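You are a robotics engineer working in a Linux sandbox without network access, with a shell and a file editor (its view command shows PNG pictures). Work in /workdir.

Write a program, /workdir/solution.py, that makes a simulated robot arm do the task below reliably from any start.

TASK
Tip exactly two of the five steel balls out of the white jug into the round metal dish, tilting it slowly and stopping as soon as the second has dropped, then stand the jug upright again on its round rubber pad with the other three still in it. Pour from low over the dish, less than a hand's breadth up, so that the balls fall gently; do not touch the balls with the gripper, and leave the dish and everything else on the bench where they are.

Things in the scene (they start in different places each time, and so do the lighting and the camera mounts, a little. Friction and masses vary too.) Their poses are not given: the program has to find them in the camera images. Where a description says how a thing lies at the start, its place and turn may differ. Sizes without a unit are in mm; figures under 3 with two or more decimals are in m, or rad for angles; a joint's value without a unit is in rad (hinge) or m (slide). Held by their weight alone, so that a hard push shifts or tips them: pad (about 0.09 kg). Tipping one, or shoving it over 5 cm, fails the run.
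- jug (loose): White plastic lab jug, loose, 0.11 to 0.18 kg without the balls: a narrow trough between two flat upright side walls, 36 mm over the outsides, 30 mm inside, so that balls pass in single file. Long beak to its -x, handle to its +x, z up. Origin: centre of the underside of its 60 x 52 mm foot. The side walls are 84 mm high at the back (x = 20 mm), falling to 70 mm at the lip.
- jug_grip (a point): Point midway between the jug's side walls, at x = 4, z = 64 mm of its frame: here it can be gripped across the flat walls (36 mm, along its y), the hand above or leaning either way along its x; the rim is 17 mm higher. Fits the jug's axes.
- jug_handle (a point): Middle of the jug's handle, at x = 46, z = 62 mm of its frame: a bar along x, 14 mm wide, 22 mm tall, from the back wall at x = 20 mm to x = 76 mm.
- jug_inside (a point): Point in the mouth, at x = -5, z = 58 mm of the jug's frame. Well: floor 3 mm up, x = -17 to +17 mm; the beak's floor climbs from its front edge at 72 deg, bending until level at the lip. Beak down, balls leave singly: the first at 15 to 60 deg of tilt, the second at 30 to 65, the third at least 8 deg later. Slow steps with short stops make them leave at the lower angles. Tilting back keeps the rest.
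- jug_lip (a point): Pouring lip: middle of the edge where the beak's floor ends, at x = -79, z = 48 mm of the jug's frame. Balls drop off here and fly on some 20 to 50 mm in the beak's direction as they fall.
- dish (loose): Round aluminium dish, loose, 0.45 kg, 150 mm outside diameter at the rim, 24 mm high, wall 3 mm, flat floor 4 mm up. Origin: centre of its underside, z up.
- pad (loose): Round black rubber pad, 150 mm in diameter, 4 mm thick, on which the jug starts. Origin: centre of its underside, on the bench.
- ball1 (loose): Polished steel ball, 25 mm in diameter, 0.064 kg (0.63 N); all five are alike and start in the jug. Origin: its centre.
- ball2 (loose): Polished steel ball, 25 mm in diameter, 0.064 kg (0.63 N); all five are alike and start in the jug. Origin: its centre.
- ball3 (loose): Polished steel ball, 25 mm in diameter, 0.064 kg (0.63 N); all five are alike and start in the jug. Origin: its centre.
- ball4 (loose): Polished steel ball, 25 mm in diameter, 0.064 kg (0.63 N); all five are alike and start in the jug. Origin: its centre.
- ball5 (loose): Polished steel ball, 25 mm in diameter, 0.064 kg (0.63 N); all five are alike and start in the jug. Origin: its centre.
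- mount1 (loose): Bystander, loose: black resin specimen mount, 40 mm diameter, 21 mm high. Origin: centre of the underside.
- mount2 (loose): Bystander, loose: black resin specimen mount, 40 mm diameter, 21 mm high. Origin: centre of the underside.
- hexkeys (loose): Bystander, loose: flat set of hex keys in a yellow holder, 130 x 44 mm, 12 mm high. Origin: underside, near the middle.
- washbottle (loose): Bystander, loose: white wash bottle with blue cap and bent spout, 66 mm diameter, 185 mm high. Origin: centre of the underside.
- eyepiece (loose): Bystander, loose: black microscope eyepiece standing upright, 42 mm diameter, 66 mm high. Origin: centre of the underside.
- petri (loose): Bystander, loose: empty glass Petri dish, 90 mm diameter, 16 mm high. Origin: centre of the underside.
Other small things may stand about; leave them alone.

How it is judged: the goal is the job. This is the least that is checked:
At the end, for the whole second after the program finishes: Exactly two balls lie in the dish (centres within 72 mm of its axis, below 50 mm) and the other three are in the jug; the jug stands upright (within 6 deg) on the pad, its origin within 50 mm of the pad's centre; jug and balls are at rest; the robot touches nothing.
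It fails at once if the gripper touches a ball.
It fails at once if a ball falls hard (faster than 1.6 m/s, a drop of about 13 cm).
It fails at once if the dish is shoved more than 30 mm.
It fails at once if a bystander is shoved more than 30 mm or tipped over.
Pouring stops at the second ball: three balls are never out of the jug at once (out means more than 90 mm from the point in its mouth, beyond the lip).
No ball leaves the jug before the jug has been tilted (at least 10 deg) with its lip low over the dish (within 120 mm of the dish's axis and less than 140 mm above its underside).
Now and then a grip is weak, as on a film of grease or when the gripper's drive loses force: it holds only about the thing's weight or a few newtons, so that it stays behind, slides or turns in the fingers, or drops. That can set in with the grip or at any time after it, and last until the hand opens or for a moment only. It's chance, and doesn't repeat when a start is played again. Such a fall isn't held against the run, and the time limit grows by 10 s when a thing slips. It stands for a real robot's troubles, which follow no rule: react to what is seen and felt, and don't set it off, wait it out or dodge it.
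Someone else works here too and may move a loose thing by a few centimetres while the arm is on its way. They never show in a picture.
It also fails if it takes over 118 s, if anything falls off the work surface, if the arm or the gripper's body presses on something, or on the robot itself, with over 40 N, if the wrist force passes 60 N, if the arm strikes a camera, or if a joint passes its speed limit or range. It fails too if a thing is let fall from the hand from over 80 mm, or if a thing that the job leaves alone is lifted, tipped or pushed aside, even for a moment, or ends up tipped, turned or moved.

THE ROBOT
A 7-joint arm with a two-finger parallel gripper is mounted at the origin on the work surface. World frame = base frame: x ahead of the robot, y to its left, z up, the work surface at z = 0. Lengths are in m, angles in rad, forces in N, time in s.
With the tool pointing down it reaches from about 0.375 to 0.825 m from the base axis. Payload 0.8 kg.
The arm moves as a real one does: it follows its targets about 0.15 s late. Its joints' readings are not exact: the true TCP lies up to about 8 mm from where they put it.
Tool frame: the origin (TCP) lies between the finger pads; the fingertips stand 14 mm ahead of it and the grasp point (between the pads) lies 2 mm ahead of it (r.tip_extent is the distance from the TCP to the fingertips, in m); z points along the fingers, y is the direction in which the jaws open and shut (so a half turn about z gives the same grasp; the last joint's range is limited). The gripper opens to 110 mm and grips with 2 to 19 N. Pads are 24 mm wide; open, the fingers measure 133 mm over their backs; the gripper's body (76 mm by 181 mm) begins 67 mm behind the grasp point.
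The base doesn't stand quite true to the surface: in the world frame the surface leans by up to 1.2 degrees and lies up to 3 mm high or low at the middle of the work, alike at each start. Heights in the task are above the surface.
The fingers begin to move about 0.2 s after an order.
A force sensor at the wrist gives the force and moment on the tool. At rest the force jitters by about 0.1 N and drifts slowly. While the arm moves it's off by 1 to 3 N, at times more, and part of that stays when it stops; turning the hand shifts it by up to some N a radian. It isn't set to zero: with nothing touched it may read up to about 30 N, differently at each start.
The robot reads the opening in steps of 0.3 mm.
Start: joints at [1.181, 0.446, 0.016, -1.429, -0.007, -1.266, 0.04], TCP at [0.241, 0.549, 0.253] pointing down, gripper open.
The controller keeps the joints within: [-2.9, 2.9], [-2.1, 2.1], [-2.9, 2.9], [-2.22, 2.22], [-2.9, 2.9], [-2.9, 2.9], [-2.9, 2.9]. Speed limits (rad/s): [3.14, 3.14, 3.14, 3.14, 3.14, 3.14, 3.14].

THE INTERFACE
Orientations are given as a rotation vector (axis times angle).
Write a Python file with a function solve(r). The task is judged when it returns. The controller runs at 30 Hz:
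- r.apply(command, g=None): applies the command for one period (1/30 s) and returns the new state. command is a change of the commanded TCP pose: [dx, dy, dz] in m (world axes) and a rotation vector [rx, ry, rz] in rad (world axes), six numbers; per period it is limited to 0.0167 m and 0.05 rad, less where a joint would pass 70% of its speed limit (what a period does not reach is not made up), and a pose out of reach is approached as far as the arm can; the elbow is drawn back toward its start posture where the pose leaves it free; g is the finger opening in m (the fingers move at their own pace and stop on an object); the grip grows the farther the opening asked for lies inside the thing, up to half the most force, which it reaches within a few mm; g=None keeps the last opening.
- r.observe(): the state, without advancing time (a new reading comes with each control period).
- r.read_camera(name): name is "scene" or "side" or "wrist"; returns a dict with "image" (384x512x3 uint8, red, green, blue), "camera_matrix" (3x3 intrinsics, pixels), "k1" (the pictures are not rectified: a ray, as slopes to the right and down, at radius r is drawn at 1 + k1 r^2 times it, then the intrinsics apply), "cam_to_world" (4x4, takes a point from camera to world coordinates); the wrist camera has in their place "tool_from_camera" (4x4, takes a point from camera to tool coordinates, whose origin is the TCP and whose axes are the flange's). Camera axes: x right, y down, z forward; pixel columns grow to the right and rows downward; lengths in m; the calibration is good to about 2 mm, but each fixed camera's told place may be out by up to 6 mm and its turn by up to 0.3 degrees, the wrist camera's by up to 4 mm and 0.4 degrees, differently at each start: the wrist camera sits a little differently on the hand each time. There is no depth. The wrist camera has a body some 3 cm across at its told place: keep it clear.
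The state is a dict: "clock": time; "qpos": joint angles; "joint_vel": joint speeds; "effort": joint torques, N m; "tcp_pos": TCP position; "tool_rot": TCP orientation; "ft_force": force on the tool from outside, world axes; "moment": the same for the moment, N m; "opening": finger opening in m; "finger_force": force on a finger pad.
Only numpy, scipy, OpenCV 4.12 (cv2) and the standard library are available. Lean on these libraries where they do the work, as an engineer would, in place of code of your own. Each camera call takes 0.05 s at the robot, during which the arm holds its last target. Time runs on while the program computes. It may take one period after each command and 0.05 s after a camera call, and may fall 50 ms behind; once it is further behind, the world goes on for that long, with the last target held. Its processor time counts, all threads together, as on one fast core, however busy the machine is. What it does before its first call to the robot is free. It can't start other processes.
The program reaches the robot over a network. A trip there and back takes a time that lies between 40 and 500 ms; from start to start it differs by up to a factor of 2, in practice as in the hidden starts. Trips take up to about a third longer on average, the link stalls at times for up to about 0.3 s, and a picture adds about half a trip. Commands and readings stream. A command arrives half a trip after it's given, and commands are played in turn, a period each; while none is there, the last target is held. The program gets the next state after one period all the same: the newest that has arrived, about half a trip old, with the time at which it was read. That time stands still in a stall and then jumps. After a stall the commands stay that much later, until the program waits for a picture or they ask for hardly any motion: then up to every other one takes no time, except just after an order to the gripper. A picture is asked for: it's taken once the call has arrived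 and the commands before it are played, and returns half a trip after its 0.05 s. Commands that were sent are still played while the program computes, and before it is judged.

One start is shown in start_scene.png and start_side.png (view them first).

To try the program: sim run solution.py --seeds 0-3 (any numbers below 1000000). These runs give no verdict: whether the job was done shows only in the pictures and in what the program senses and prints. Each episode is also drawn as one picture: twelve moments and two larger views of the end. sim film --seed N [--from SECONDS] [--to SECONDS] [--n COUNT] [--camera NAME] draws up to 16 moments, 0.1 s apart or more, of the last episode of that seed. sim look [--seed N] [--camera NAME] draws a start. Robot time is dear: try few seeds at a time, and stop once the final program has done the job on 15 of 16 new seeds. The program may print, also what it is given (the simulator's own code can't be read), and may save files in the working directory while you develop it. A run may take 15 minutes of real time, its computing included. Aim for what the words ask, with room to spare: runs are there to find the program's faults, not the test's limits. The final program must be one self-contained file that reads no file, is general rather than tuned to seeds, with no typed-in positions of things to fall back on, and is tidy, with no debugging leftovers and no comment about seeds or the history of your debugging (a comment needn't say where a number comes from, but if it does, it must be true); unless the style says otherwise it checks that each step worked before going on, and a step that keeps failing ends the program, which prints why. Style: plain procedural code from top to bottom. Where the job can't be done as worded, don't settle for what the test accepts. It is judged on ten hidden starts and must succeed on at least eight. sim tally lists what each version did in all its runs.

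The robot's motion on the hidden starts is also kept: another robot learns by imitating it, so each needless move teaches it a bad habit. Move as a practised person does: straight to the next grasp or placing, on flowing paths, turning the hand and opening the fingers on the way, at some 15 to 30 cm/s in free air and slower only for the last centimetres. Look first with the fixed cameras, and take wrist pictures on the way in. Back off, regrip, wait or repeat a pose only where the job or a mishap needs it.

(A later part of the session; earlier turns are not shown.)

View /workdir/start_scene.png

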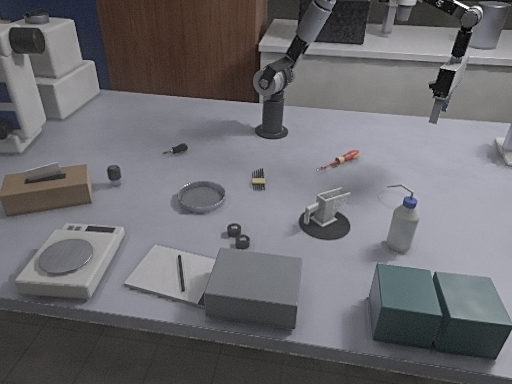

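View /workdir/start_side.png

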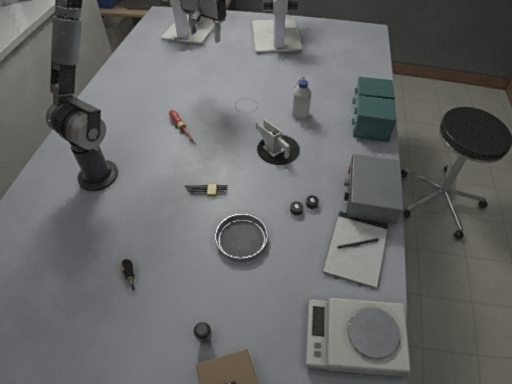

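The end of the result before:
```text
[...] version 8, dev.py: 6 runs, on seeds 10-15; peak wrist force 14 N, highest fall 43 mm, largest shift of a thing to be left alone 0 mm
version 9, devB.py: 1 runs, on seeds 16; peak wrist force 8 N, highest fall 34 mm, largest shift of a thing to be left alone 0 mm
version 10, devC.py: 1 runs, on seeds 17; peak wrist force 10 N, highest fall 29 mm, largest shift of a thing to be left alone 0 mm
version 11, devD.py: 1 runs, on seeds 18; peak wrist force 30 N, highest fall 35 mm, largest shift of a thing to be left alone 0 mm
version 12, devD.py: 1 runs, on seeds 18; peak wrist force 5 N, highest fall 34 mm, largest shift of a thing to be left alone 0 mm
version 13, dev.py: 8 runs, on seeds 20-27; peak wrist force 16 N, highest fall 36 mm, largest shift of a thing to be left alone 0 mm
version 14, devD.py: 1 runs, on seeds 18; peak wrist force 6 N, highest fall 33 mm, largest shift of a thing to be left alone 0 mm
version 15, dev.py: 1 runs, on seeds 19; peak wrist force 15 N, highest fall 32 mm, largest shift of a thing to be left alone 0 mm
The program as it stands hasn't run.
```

```bash
cd /workdir && awk 'length>120' solution.py; python3 -m pyflakes solution.py 2>&1 | head; sim run solution.py --seeds 100-103; cat ends.py; ls -t | head
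```

```text
seed 100: ran (29.23 s, 0.99 s of it while the program computed)
  peaks (forces smoothed over 0.04 s; joint_speed as a share of its limit): {'wrist_N': 9.16, 'joint_speed': 0.34}
  printed:
    Two balls are poured and the jug stands on its pad.
seed 101: ran (30.36 s, 0.99 s of it while the program computed)
  peaks (forces smoothed over 0.04 s; joint_speed as a share of its limit): {'wrist_N': 8.36, 'joint_speed': 0.24}
  printed:
    Two balls are poured and the jug stands on its pad.
seed 102: ran (29.03 s, 0.96 s of it while the program computed)
  peaks (forces smoothed over 0.04 s; joint_speed as a share of its limit): {'wrist_N': 12.55, 'joint_speed': 0.33}
  printed:
    Two balls are poured and the jug stands on its pad.
seed 103: ran (28.64 s, 1.07 s of it while the program computed)
  peaks (forces smoothed over 0.04 s; joint_speed as a share of its limit): {'wrist_N': 5.51, 'joint_speed': 0.36}
  printed:
    The jug has slipped in the fingers.
    Two balls are poured and the jug stands on its pad.
seed 100 drawn, picture: /workdir/pics/film_72_100.png
seed 101 drawn, picture: /workdir/pics/film_72_101.png
seed 102 drawn, picture: /workdir/pics/film_72_102.png
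seed 103 drawn, picture: /workdir/pics/film_72_103.png
4 run
from an import *
fs=sorted(glob.glob('data/r_*'))[int(sys.argv[1]):]
T=[]
for f in fs:
    log,pics,calls=load(f); d=[o for n,t,k,o in calls if n=='triangulate'][1]
    t=[]
    for p in pics[-2:]:
        x,y=project(view_of(p),d).astype(int); t.append(cv2.resize(p[1]['image'][y-32:y+32,x-40:x+40,::-1],None,fx=4,fy=4,interpolation=cv2.INTER_CUBIC))
    t=np.hstack(t); cv2.putText(t,f[-10:-4],(5,20),0,.6,(0,0,255),2); T.append(t)
while len(T)%3: T.append(T[0]*0)
cv2.imwrite('pics/c.png',np.vstack([np.hstack(T[i:i+3]) for i in range(0,len(T),3)]))
pics
data
dev.py
moved.py
devD.py
solution.py
t10.py
v11.py
devC.py
devB.py
```

View /workdir/pics/film_72_100.png

```bash
cd /workdir && python3 -c "
import cv2;print(cv2.imread('pics/film_72_100.png').shape)"; sim film --seed 100 --from 28.9 --n 1 --camera scene; sim film --seed 100 --from 28.9 --n 1 --camera wrist; ls -t pics | head -3
```

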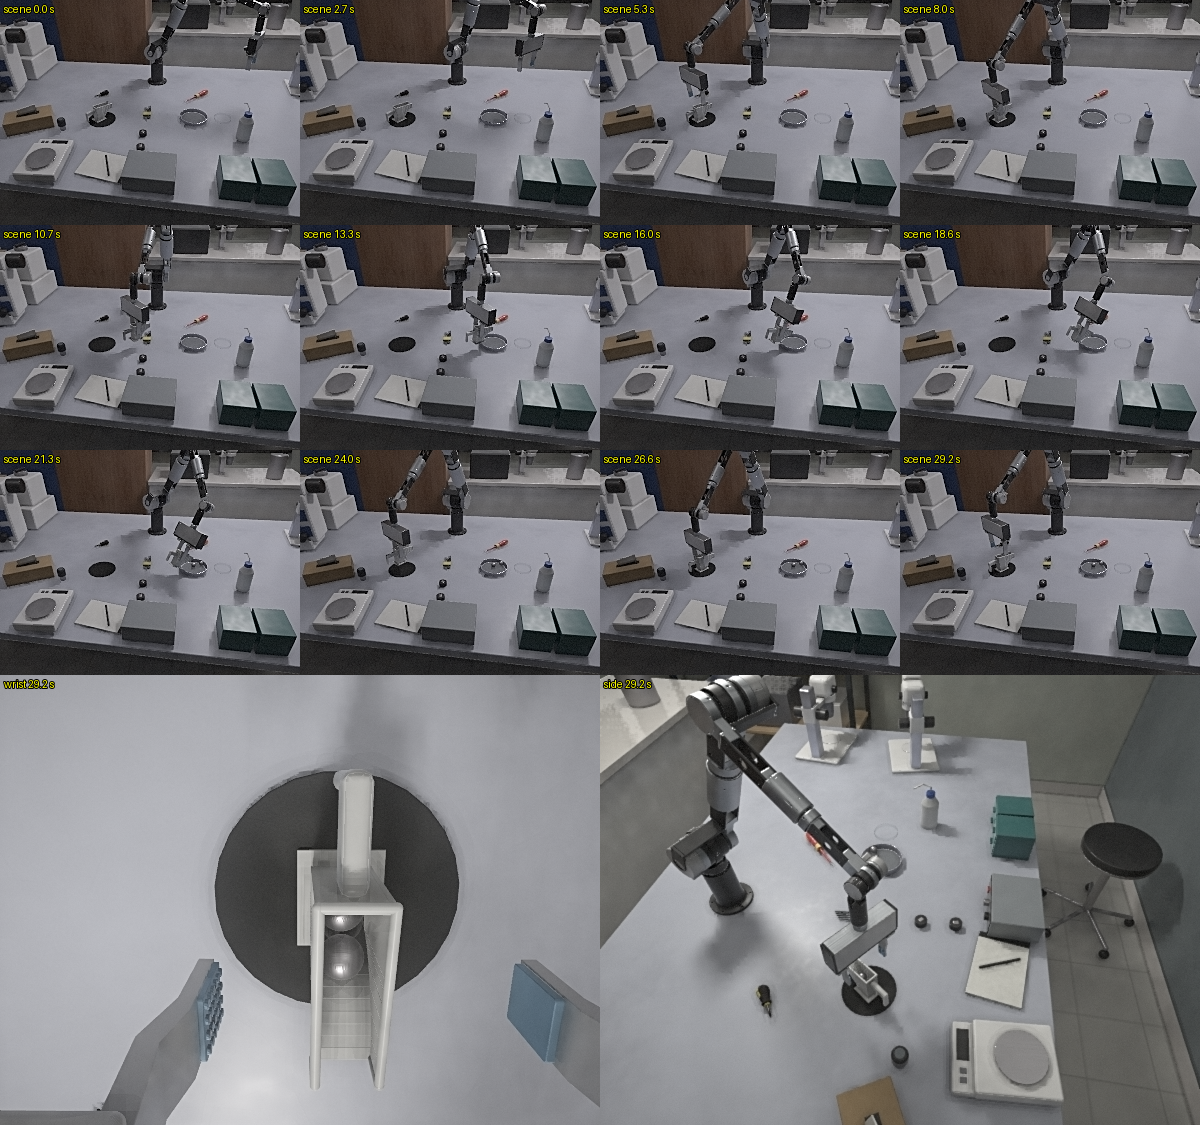

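```text
(1125, 1200, 3)
picture: /workdir/pics/part_6_100.png
picture: /workdir/pics/part_7_100.png
part_7_100.png
part_6_100.png
film_72_103.png
```

```bash
cd /workdir && python3 -c "
import cv2;print(cv2.imread('pics/part_6_100.png').shape)"
cat > endv.py <<'E'
import sys,subprocess,re,cv2,numpy as np,glob
rows=[]
for a in sys.argv[1:]:
    s,t=a.split(':')
    o=subprocess.run(f'sim film --seed {s} --from {float(t)-0.15} --n 1 --camera scene',shell=True,capture_output=True,text=True).stdout
    im=cv2.imread(re.search(r'/workdir\S+png',o).group(0)); h,w=im.shape[:2]
    c=cv2.resize(im[int(.36*h):int(.72*h),int(.2*w):int(.82*w)],(1080,470),interpolation=cv2.INTER_CUBIC)
    f=cv2.imread(sorted(glob.glob(f'pics/film_*_{s}.png'))[-1])
    wv=cv2.resize(f[675:,130:520],(407,470))
    r=np.hstack([c,wv]); cv2.putText(r,s,(5,30),0,1,(0,0,255),2); rows.append(r)
cv2.imwrite('pics/e.png',np.vstack(rows))
E
python3 endv.py 100:29.23 101:30.36 102:29.03 103:28.64
```

View /workdir/pics/e.png

```text
(450, 1200, 3)
```

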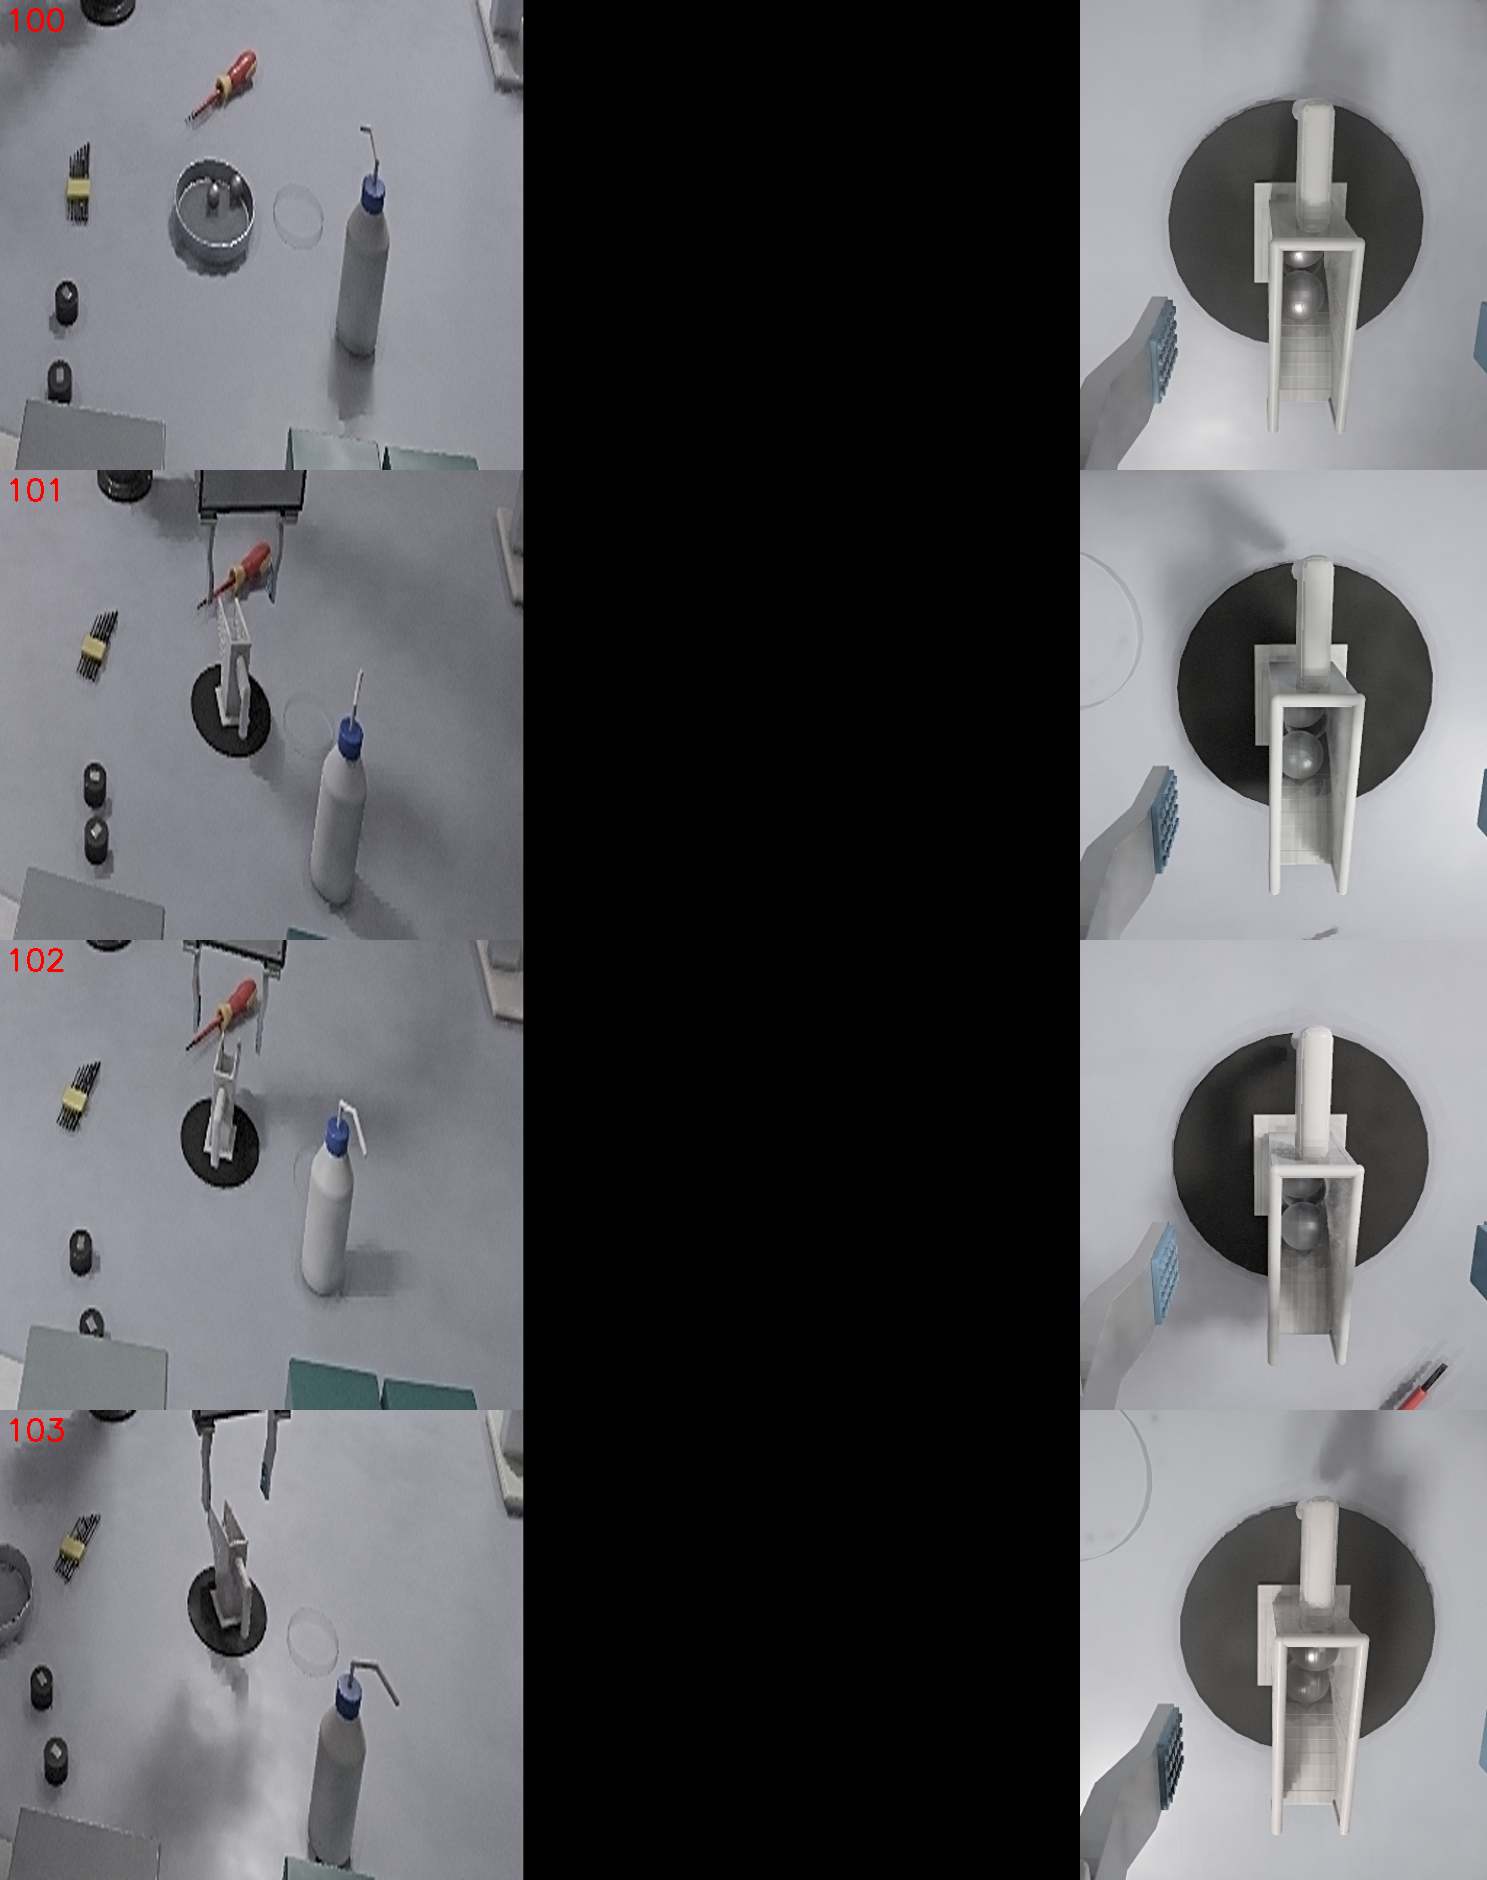

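```bash
cd /workdir && sed -i 's/h,w=im.shape\[:2\]/im=im[:,:600]; h,w=im.shape[:2]/; s/int(.36\*h):int(.72\*h),int(.2\*w):int(.82\*w)\],(1080,470)/int(.38*h):int(.68*h),int(.2*w):int(.8*w)],(1260,470)/' endv.py && python3 endv.py 100:29.23 101:30.36 102:29.03 103:28.64
```

View /workdir/pics/e.png

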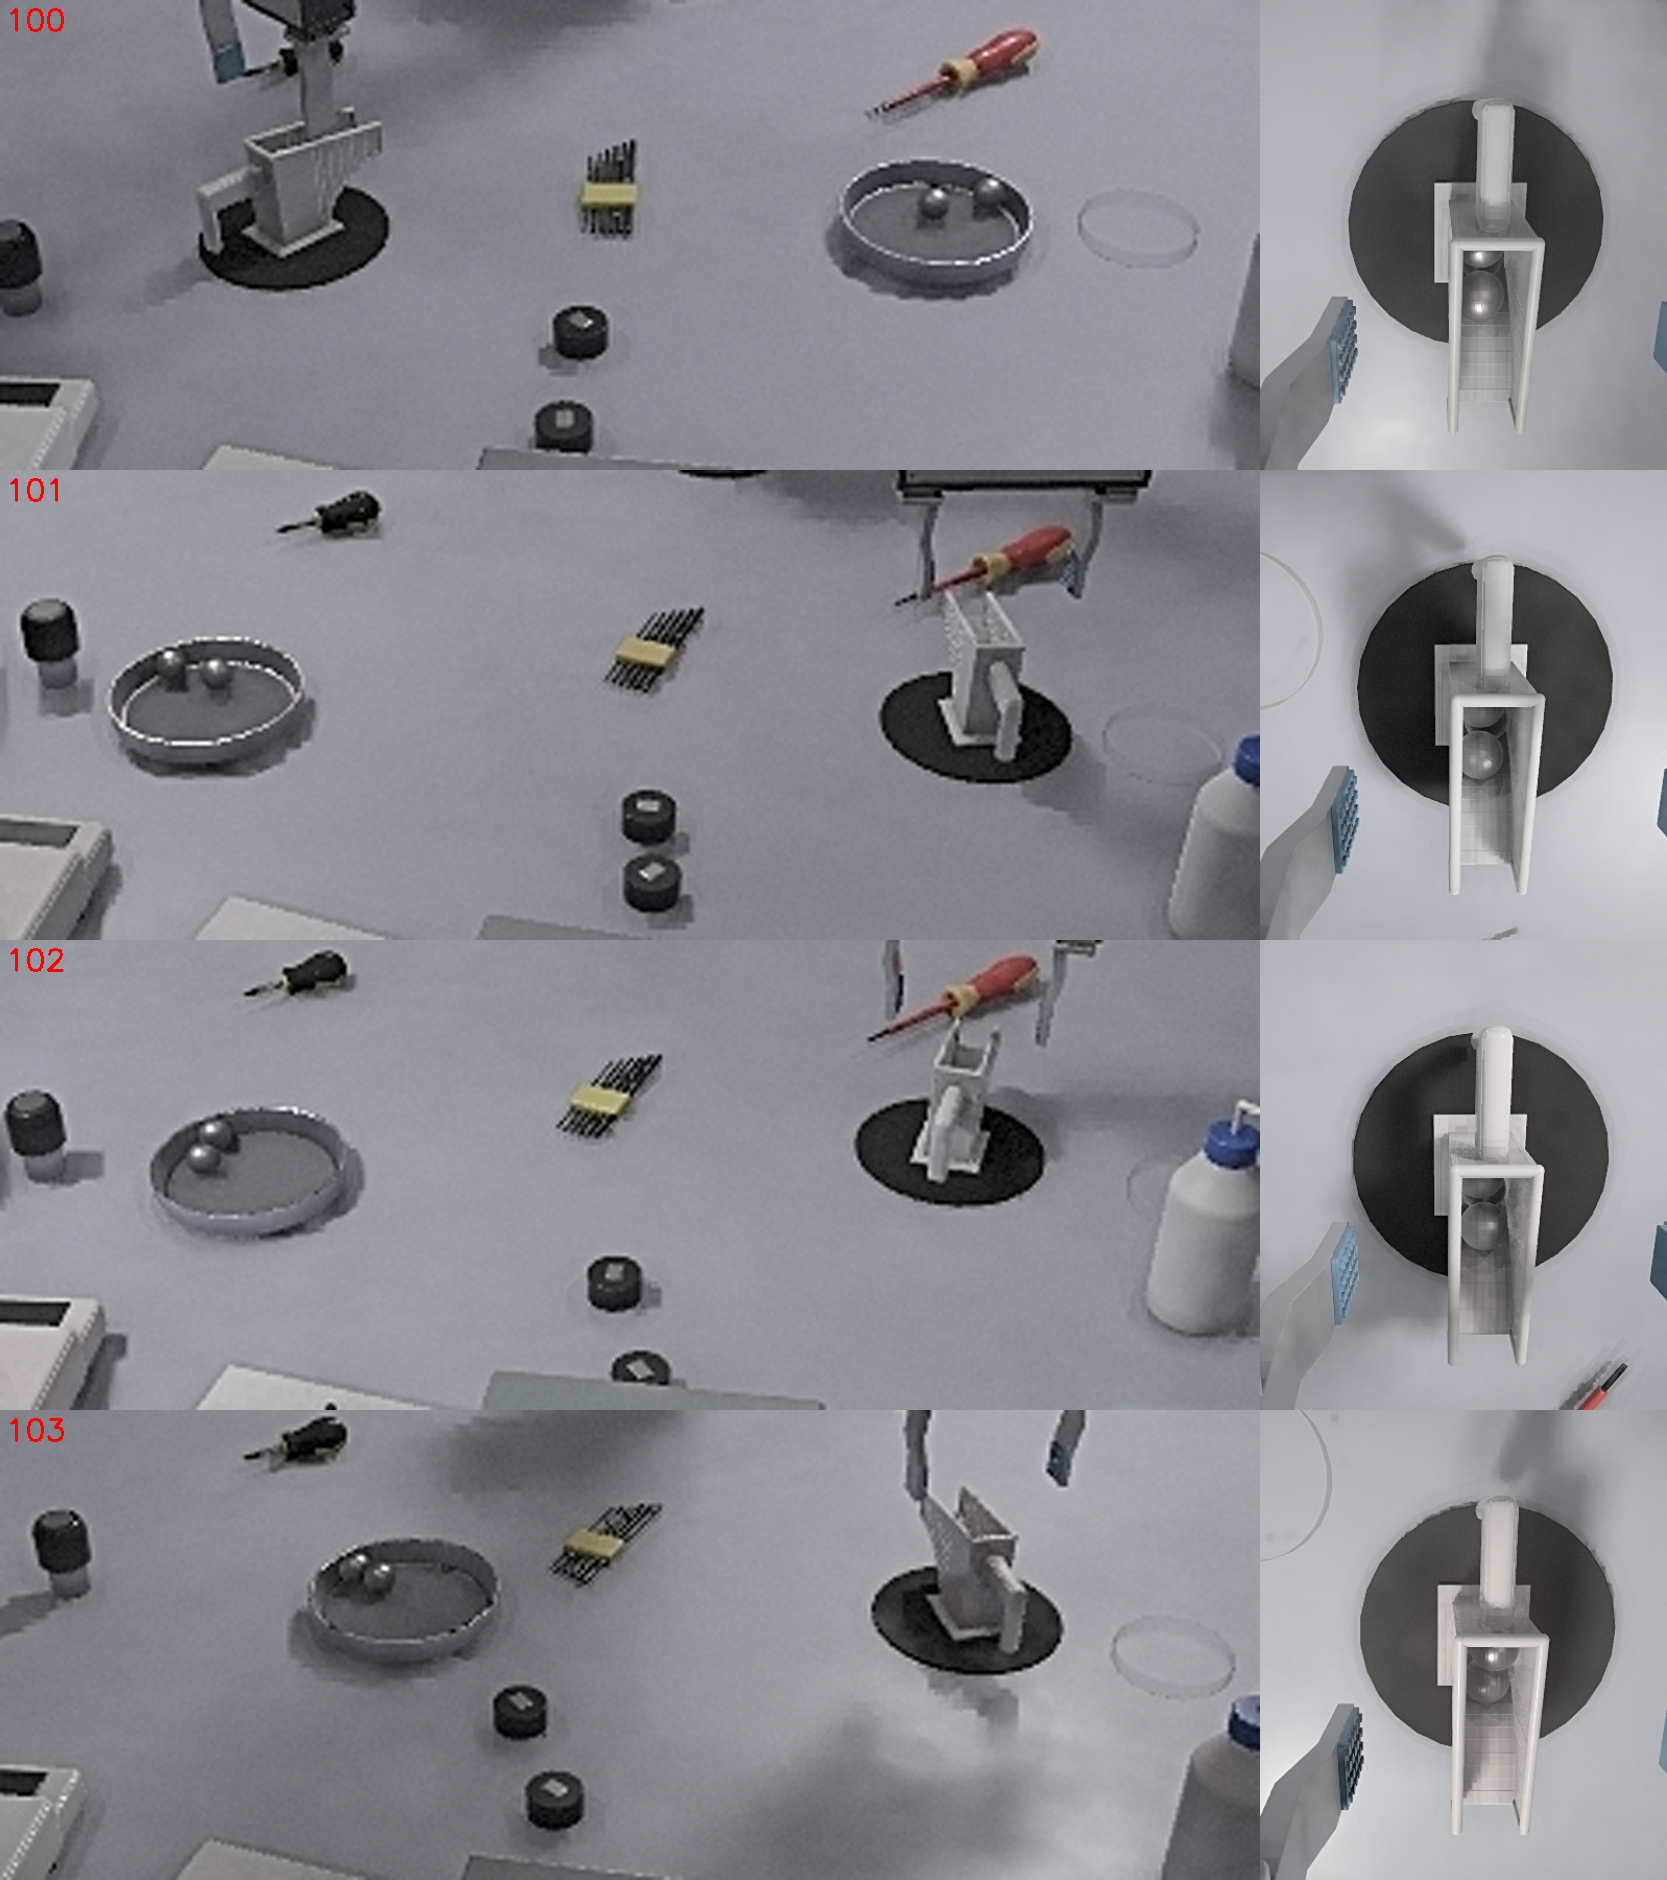

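```bash
cd /workdir && cat > val.sh <<'E'
sim run solution.py --seeds $1 | tee /tmp/out.txt | grep -v drawn
python3 endv.py $(sed -n 's/^seed \([0-9]*\): [a-z]* (\([0-9.]*\) s.*/\1:\2/p' /tmp/out.txt)
E
bash val.sh 104-107
```

View /workdir/pics/e.png

```text
seed 104: ran (26.67 s, 0.9 s of it while the program computed)
  peaks (forces smoothed over 0.04 s; joint_speed as a share of its limit): {'wrist_N': 7.47, 'joint_speed': 0.41}
  printed:
    Two balls are poured and the jug stands on its pad.
seed 105: ran (27.58 s, 0.96 s of it while the program computed)
  peaks (forces smoothed over 0.04 s; joint_speed as a share of its limit): {'wrist_N': 6.16, 'joint_speed': 0.35}
  printed:
    Two balls are poured and the jug stands on its pad.
seed 106: ran (27.85 s, 0.94 s of it while the program computed)
  peaks (forces smoothed over 0.04 s; joint_speed as a share of its limit): {'wrist_N': 13.32, 'joint_speed': 0.43}
  printed:
    Two balls are poured and the jug stands on its pad.
seed 107: ran (28.82 s, 0.95 s of it while the program computed)
  peaks (forces smoothed over 0.04 s; joint_speed as a share of its limit): {'wrist_N': 7.92, 'joint_speed': 0.38}
  printed:
    Two balls are poured and the jug stands on its pad.
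4 run
```

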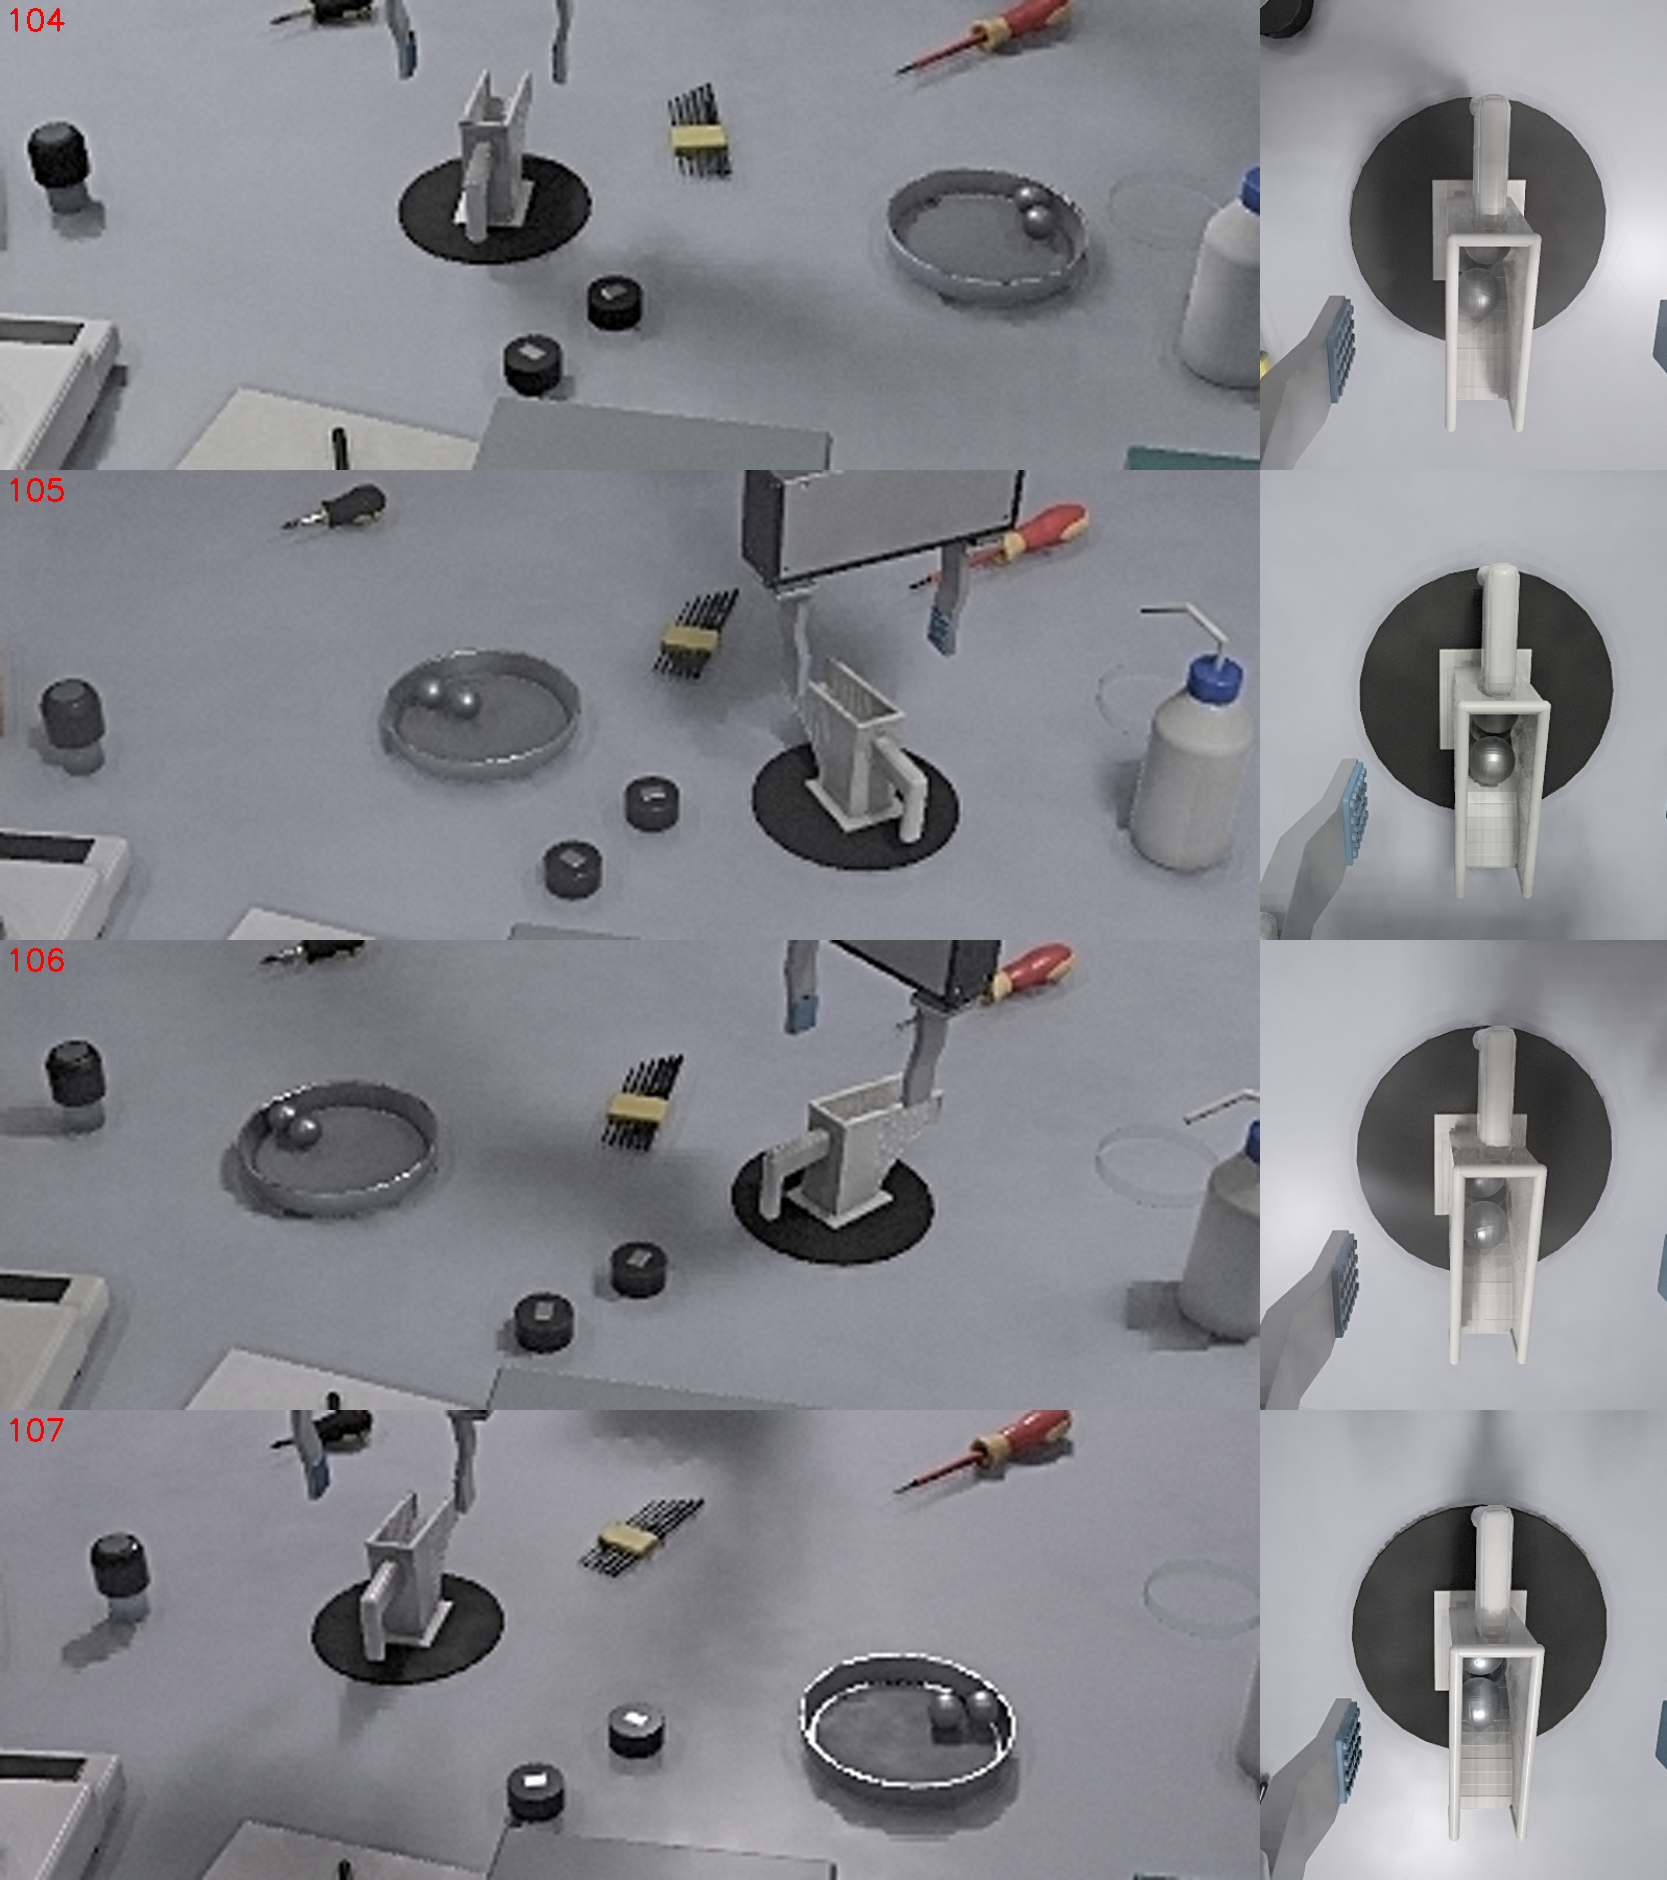

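```bash
cd /workdir && bash val.sh 108-111
```

View /workdir/pics/e.png

```text
seed 108: ran (26.07 s, 1.04 s of it while the program computed)
  peaks (forces smoothed over 0.04 s; joint_speed as a share of its limit): {'wrist_N': 13.66, 'joint_speed': 0.45}
  printed:
    Two balls are poured and the jug stands on its pad.
seed 109: ran (30.33 s, 1.02 s of it while the program computed)
  peaks (forces smoothed over 0.04 s; joint_speed as a share of its limit): {'wrist_N': 6.41, 'joint_speed': 0.44}
  printed:
    Two balls are poured and the jug stands on its pad.
seed 110: ran (27.85 s, 1.03 s of it while the program computed)
  peaks (forces smoothed over 0.04 s; joint_speed as a share of its limit): {'wrist_N': 15.06, 'joint_speed': 0.46}
  printed:
    Two balls are poured and the jug stands on its pad.
seed 111: ran (27.84 s, 1.07 s of it while the program computed)
  peaks (forces smoothed over 0.04 s; joint_speed as a share of its limit): {'wrist_N': 5.21, 'joint_speed': 0.37}
  printed:
    Two balls are poured and the jug stands on its pad.
4 run
```

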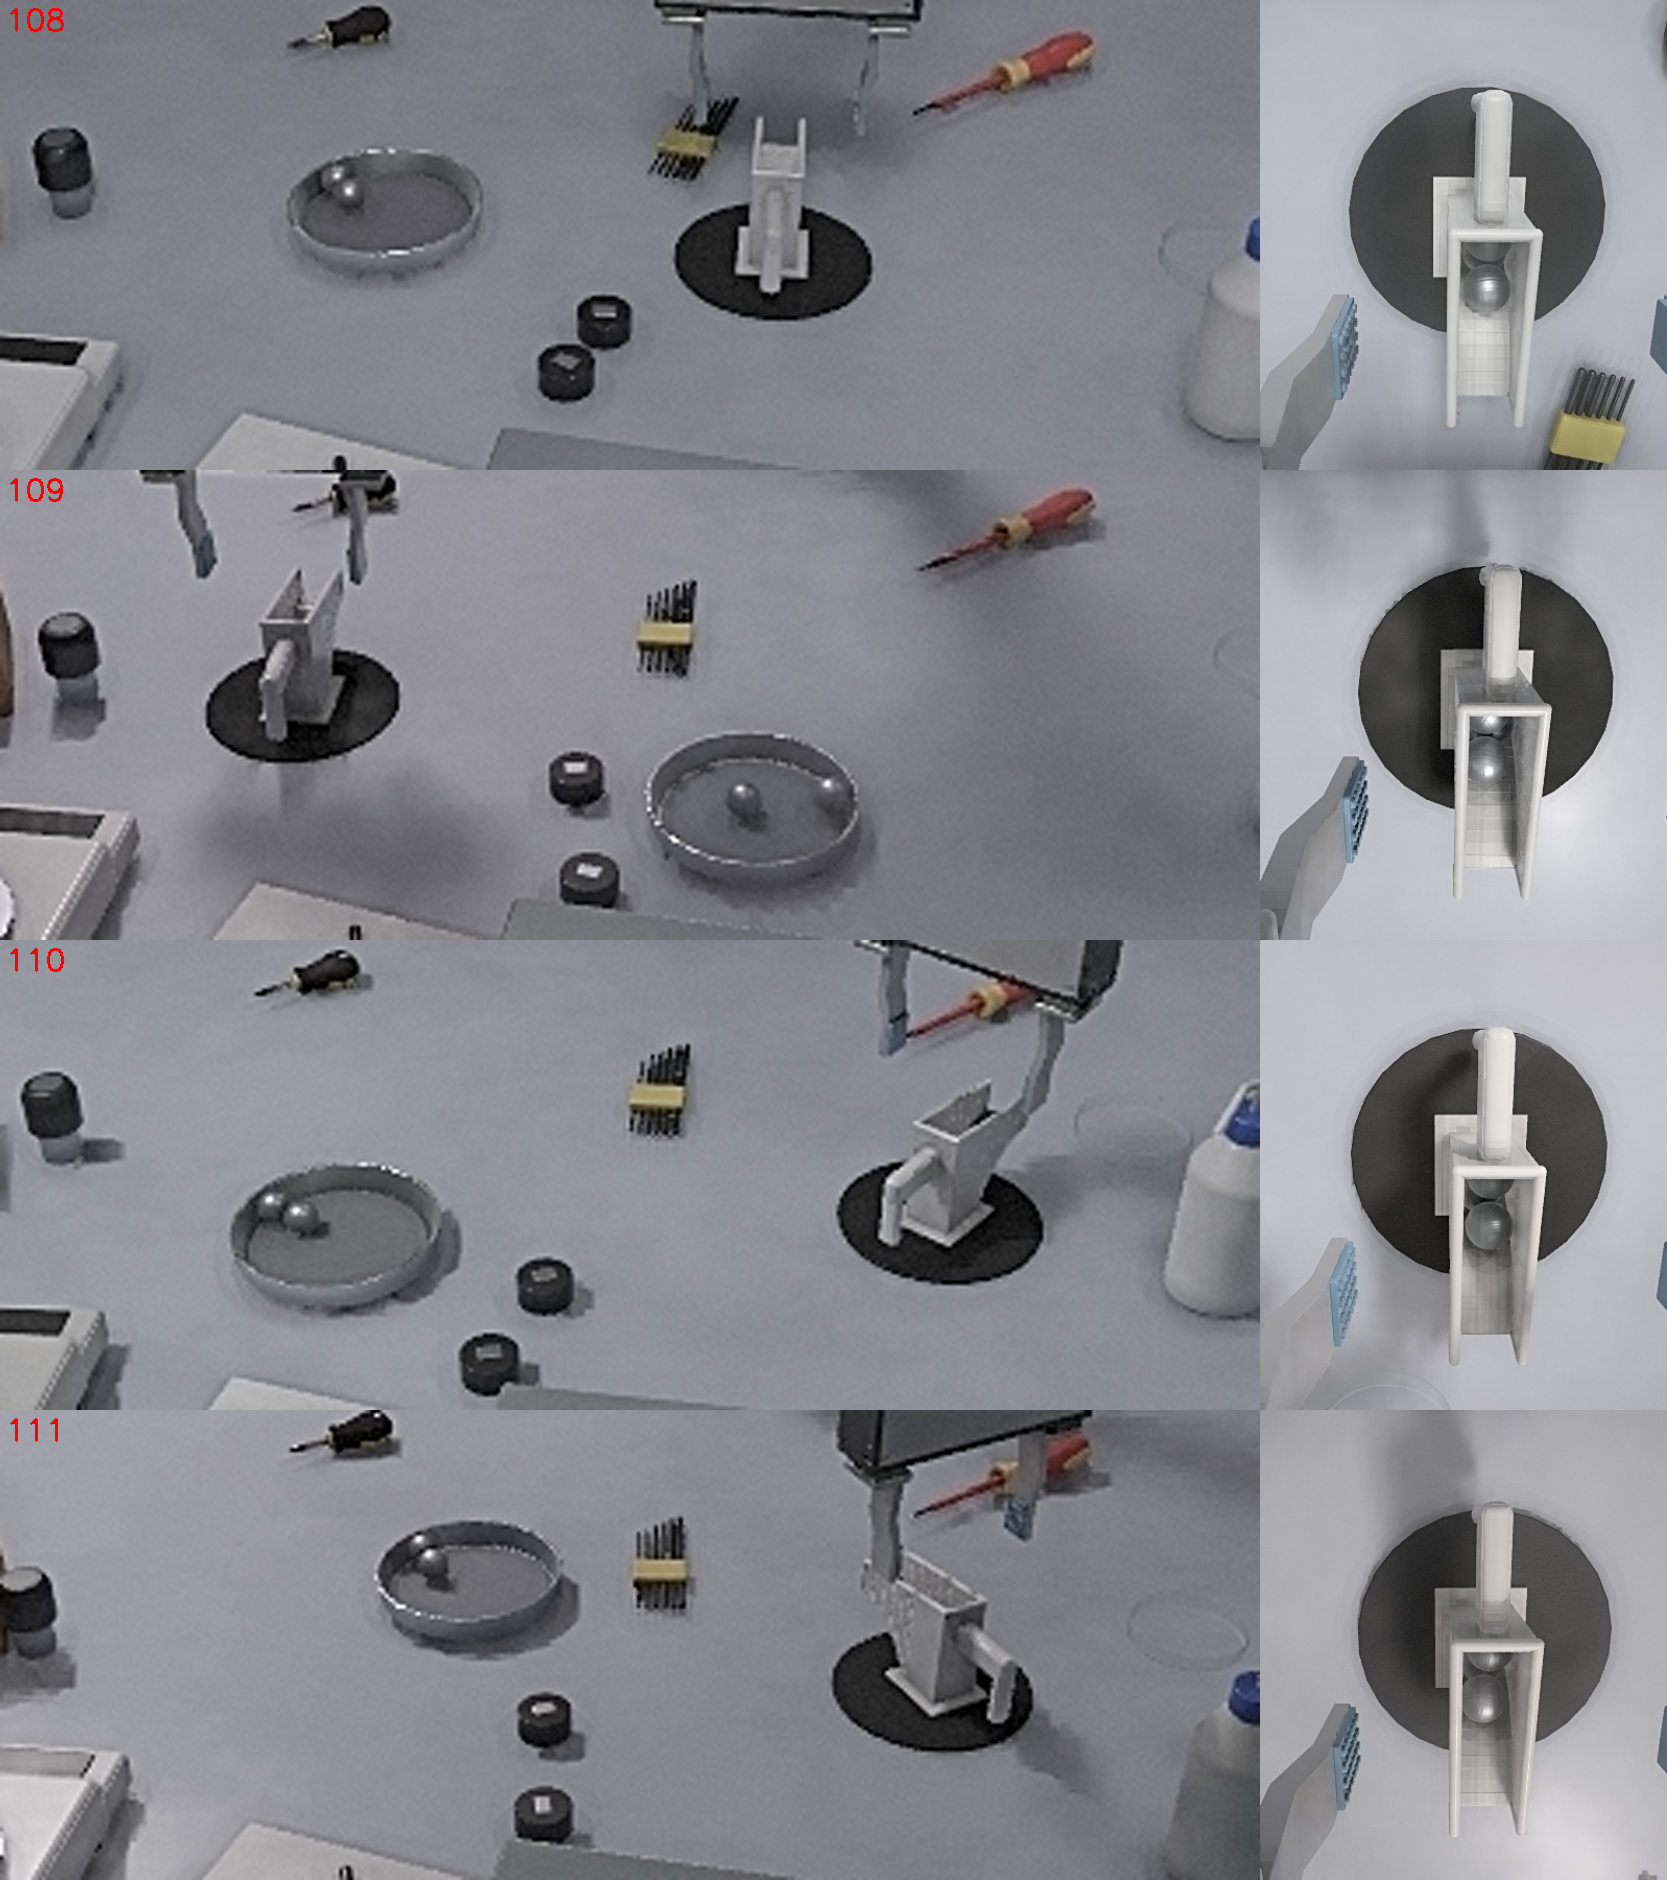

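```bash
cd /workdir && bash val.sh 112-115; sim tally | tail -3
```

View /workdir/pics/e.png

```text
seed 112: ran (29.43 s, 0.97 s of it while the program computed)
  peaks (forces smoothed over 0.04 s; joint_speed as a share of its limit): {'wrist_N': 7.53, 'joint_speed': 0.38}
  printed:
    Two balls are poured and the jug stands on its pad.
seed 113: ran (26.84 s, 0.96 s of it while the program computed)
  peaks (forces smoothed over 0.04 s; joint_speed as a share of its limit): {'wrist_N': 14.88, 'joint_speed': 0.49}
  printed:
    Two balls are poured and the jug stands on its pad.
seed 114: ran (30.77 s, 0.98 s of it while the program computed)
  peaks (forces smoothed over 0.04 s; joint_speed as a share of its limit): {'wrist_N': 15.8, 'joint_speed': 0.4}
  printed:
    Two balls are poured and the jug stands on its pad.
seed 115: ran (26.77 s, 1.0 s of it while the program computed)
  peaks (forces smoothed over 0.04 s; joint_speed as a share of its limit): {'wrist_N': 5.42, 'joint_speed': 0.39}
  printed:
    Two balls are poured and the jug stands on its pad.
4 run
version 14, devD.py: 1 runs, on seeds 18; peak wrist force 6 N, highest fall 33 mm, largest shift of a thing to be left alone 0 mm
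version 15, dev.py: 1 runs, on seeds 19; peak wrist force 15 N, highest fall 32 mm, largest shift of a thing to be left alone 0 mm
version 16, solution.py as it stands: 16 runs, on seeds 100-115; peak wrist force 16 N, highest fall 48 mm, largest shift of a thing to be left alone 0 mm
```

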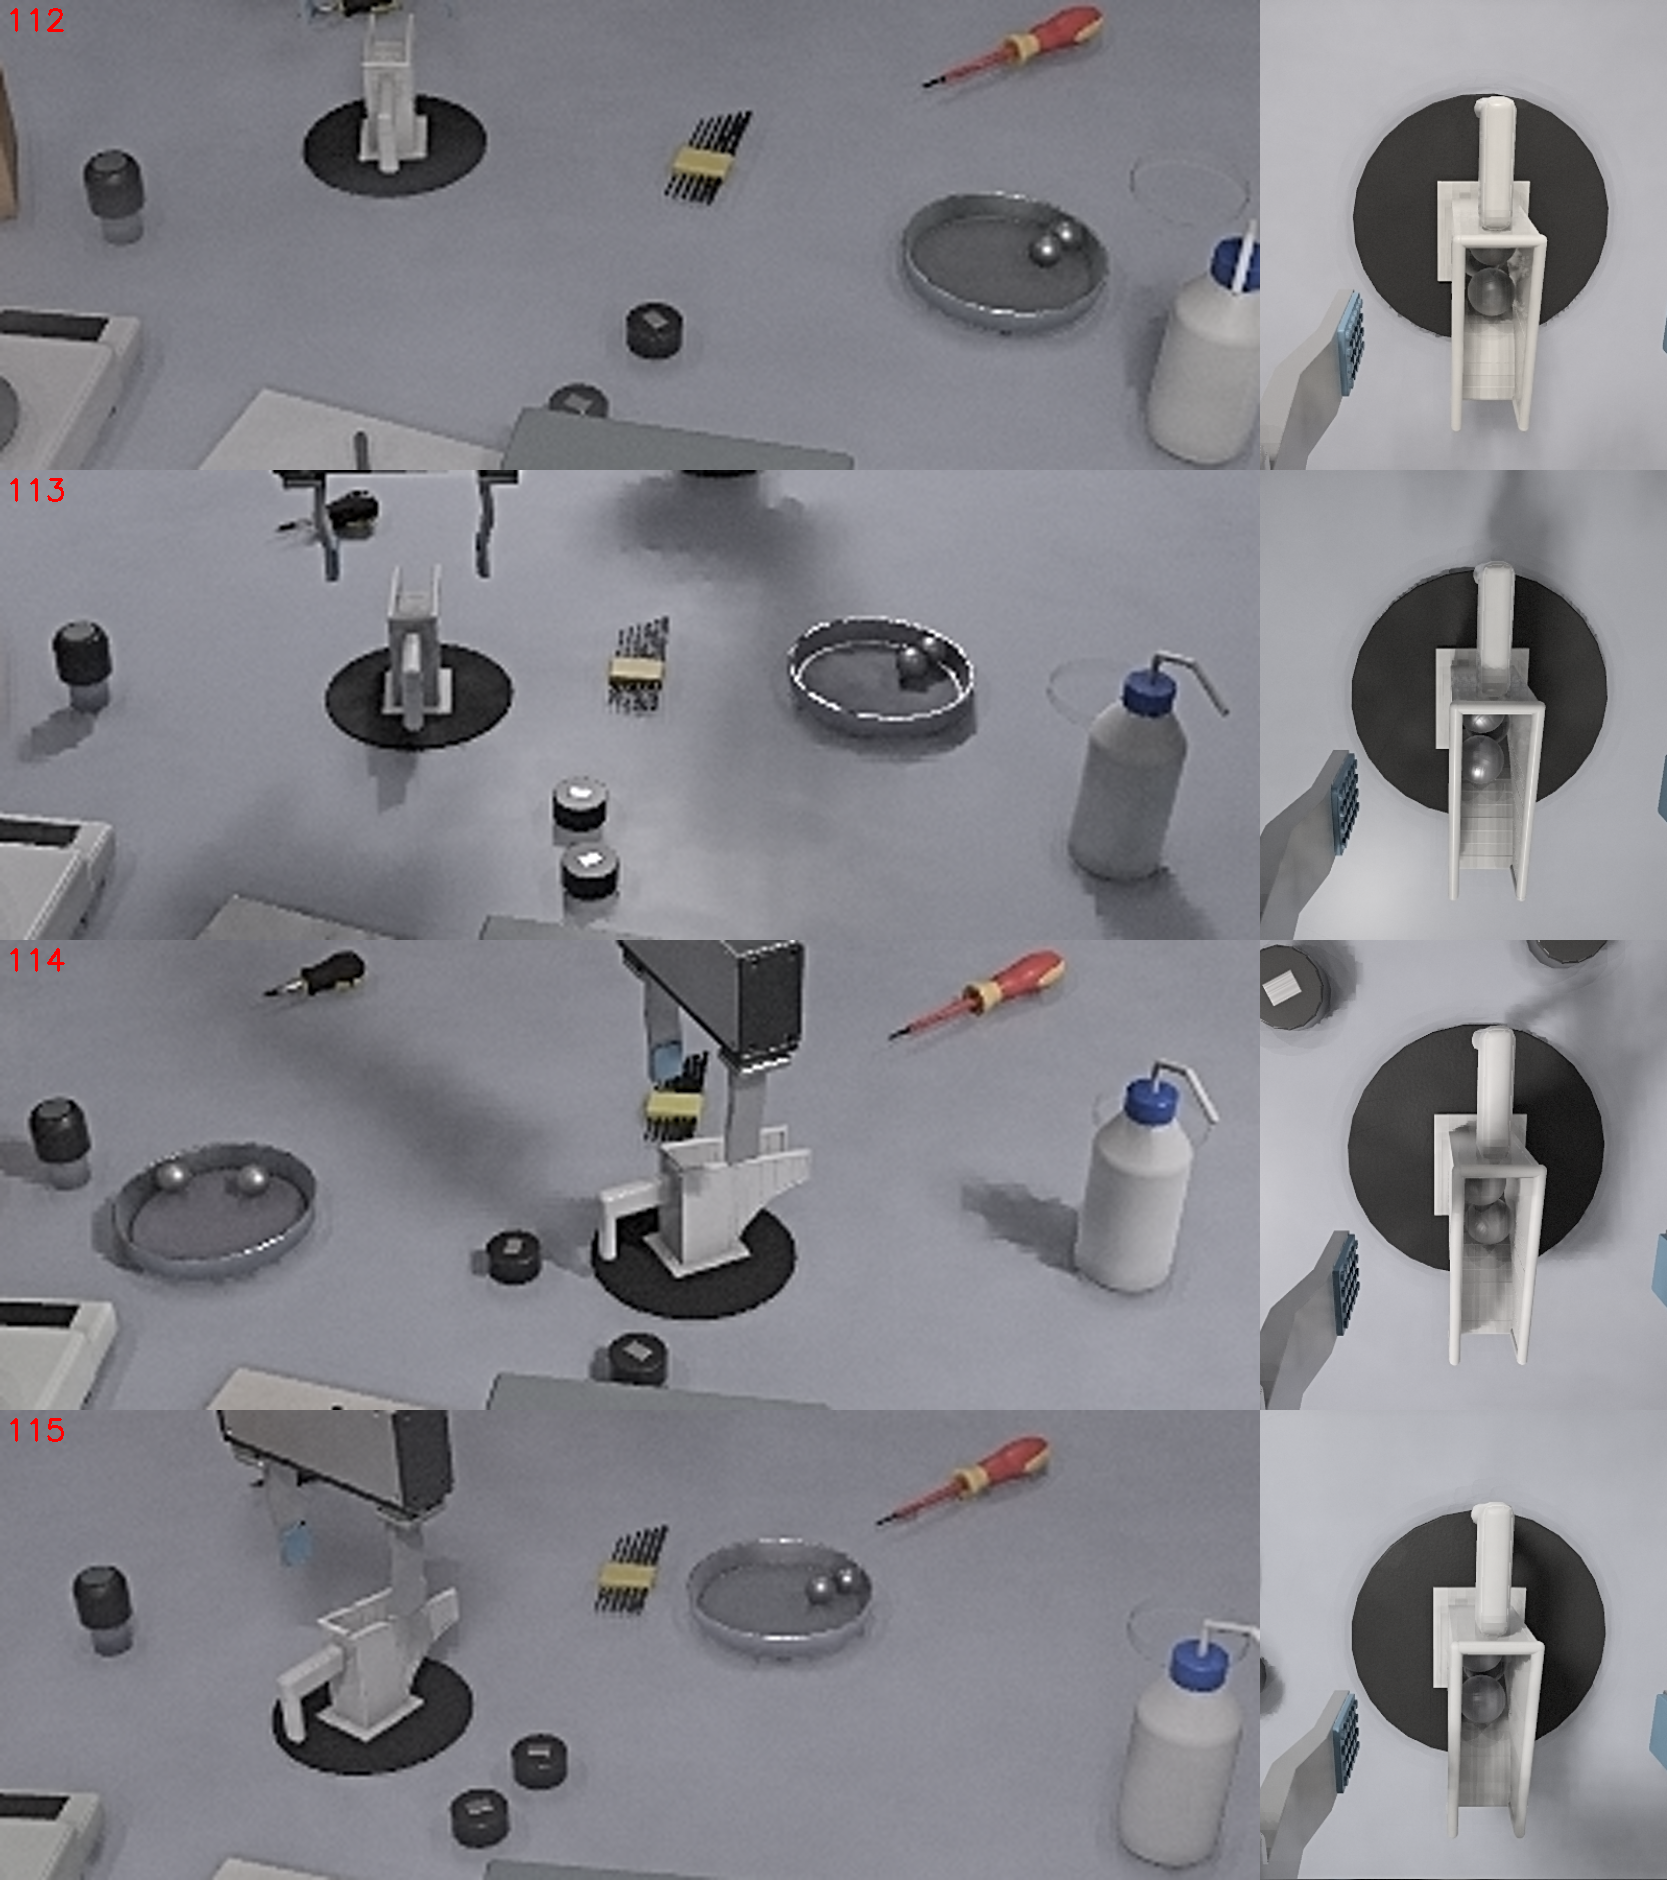

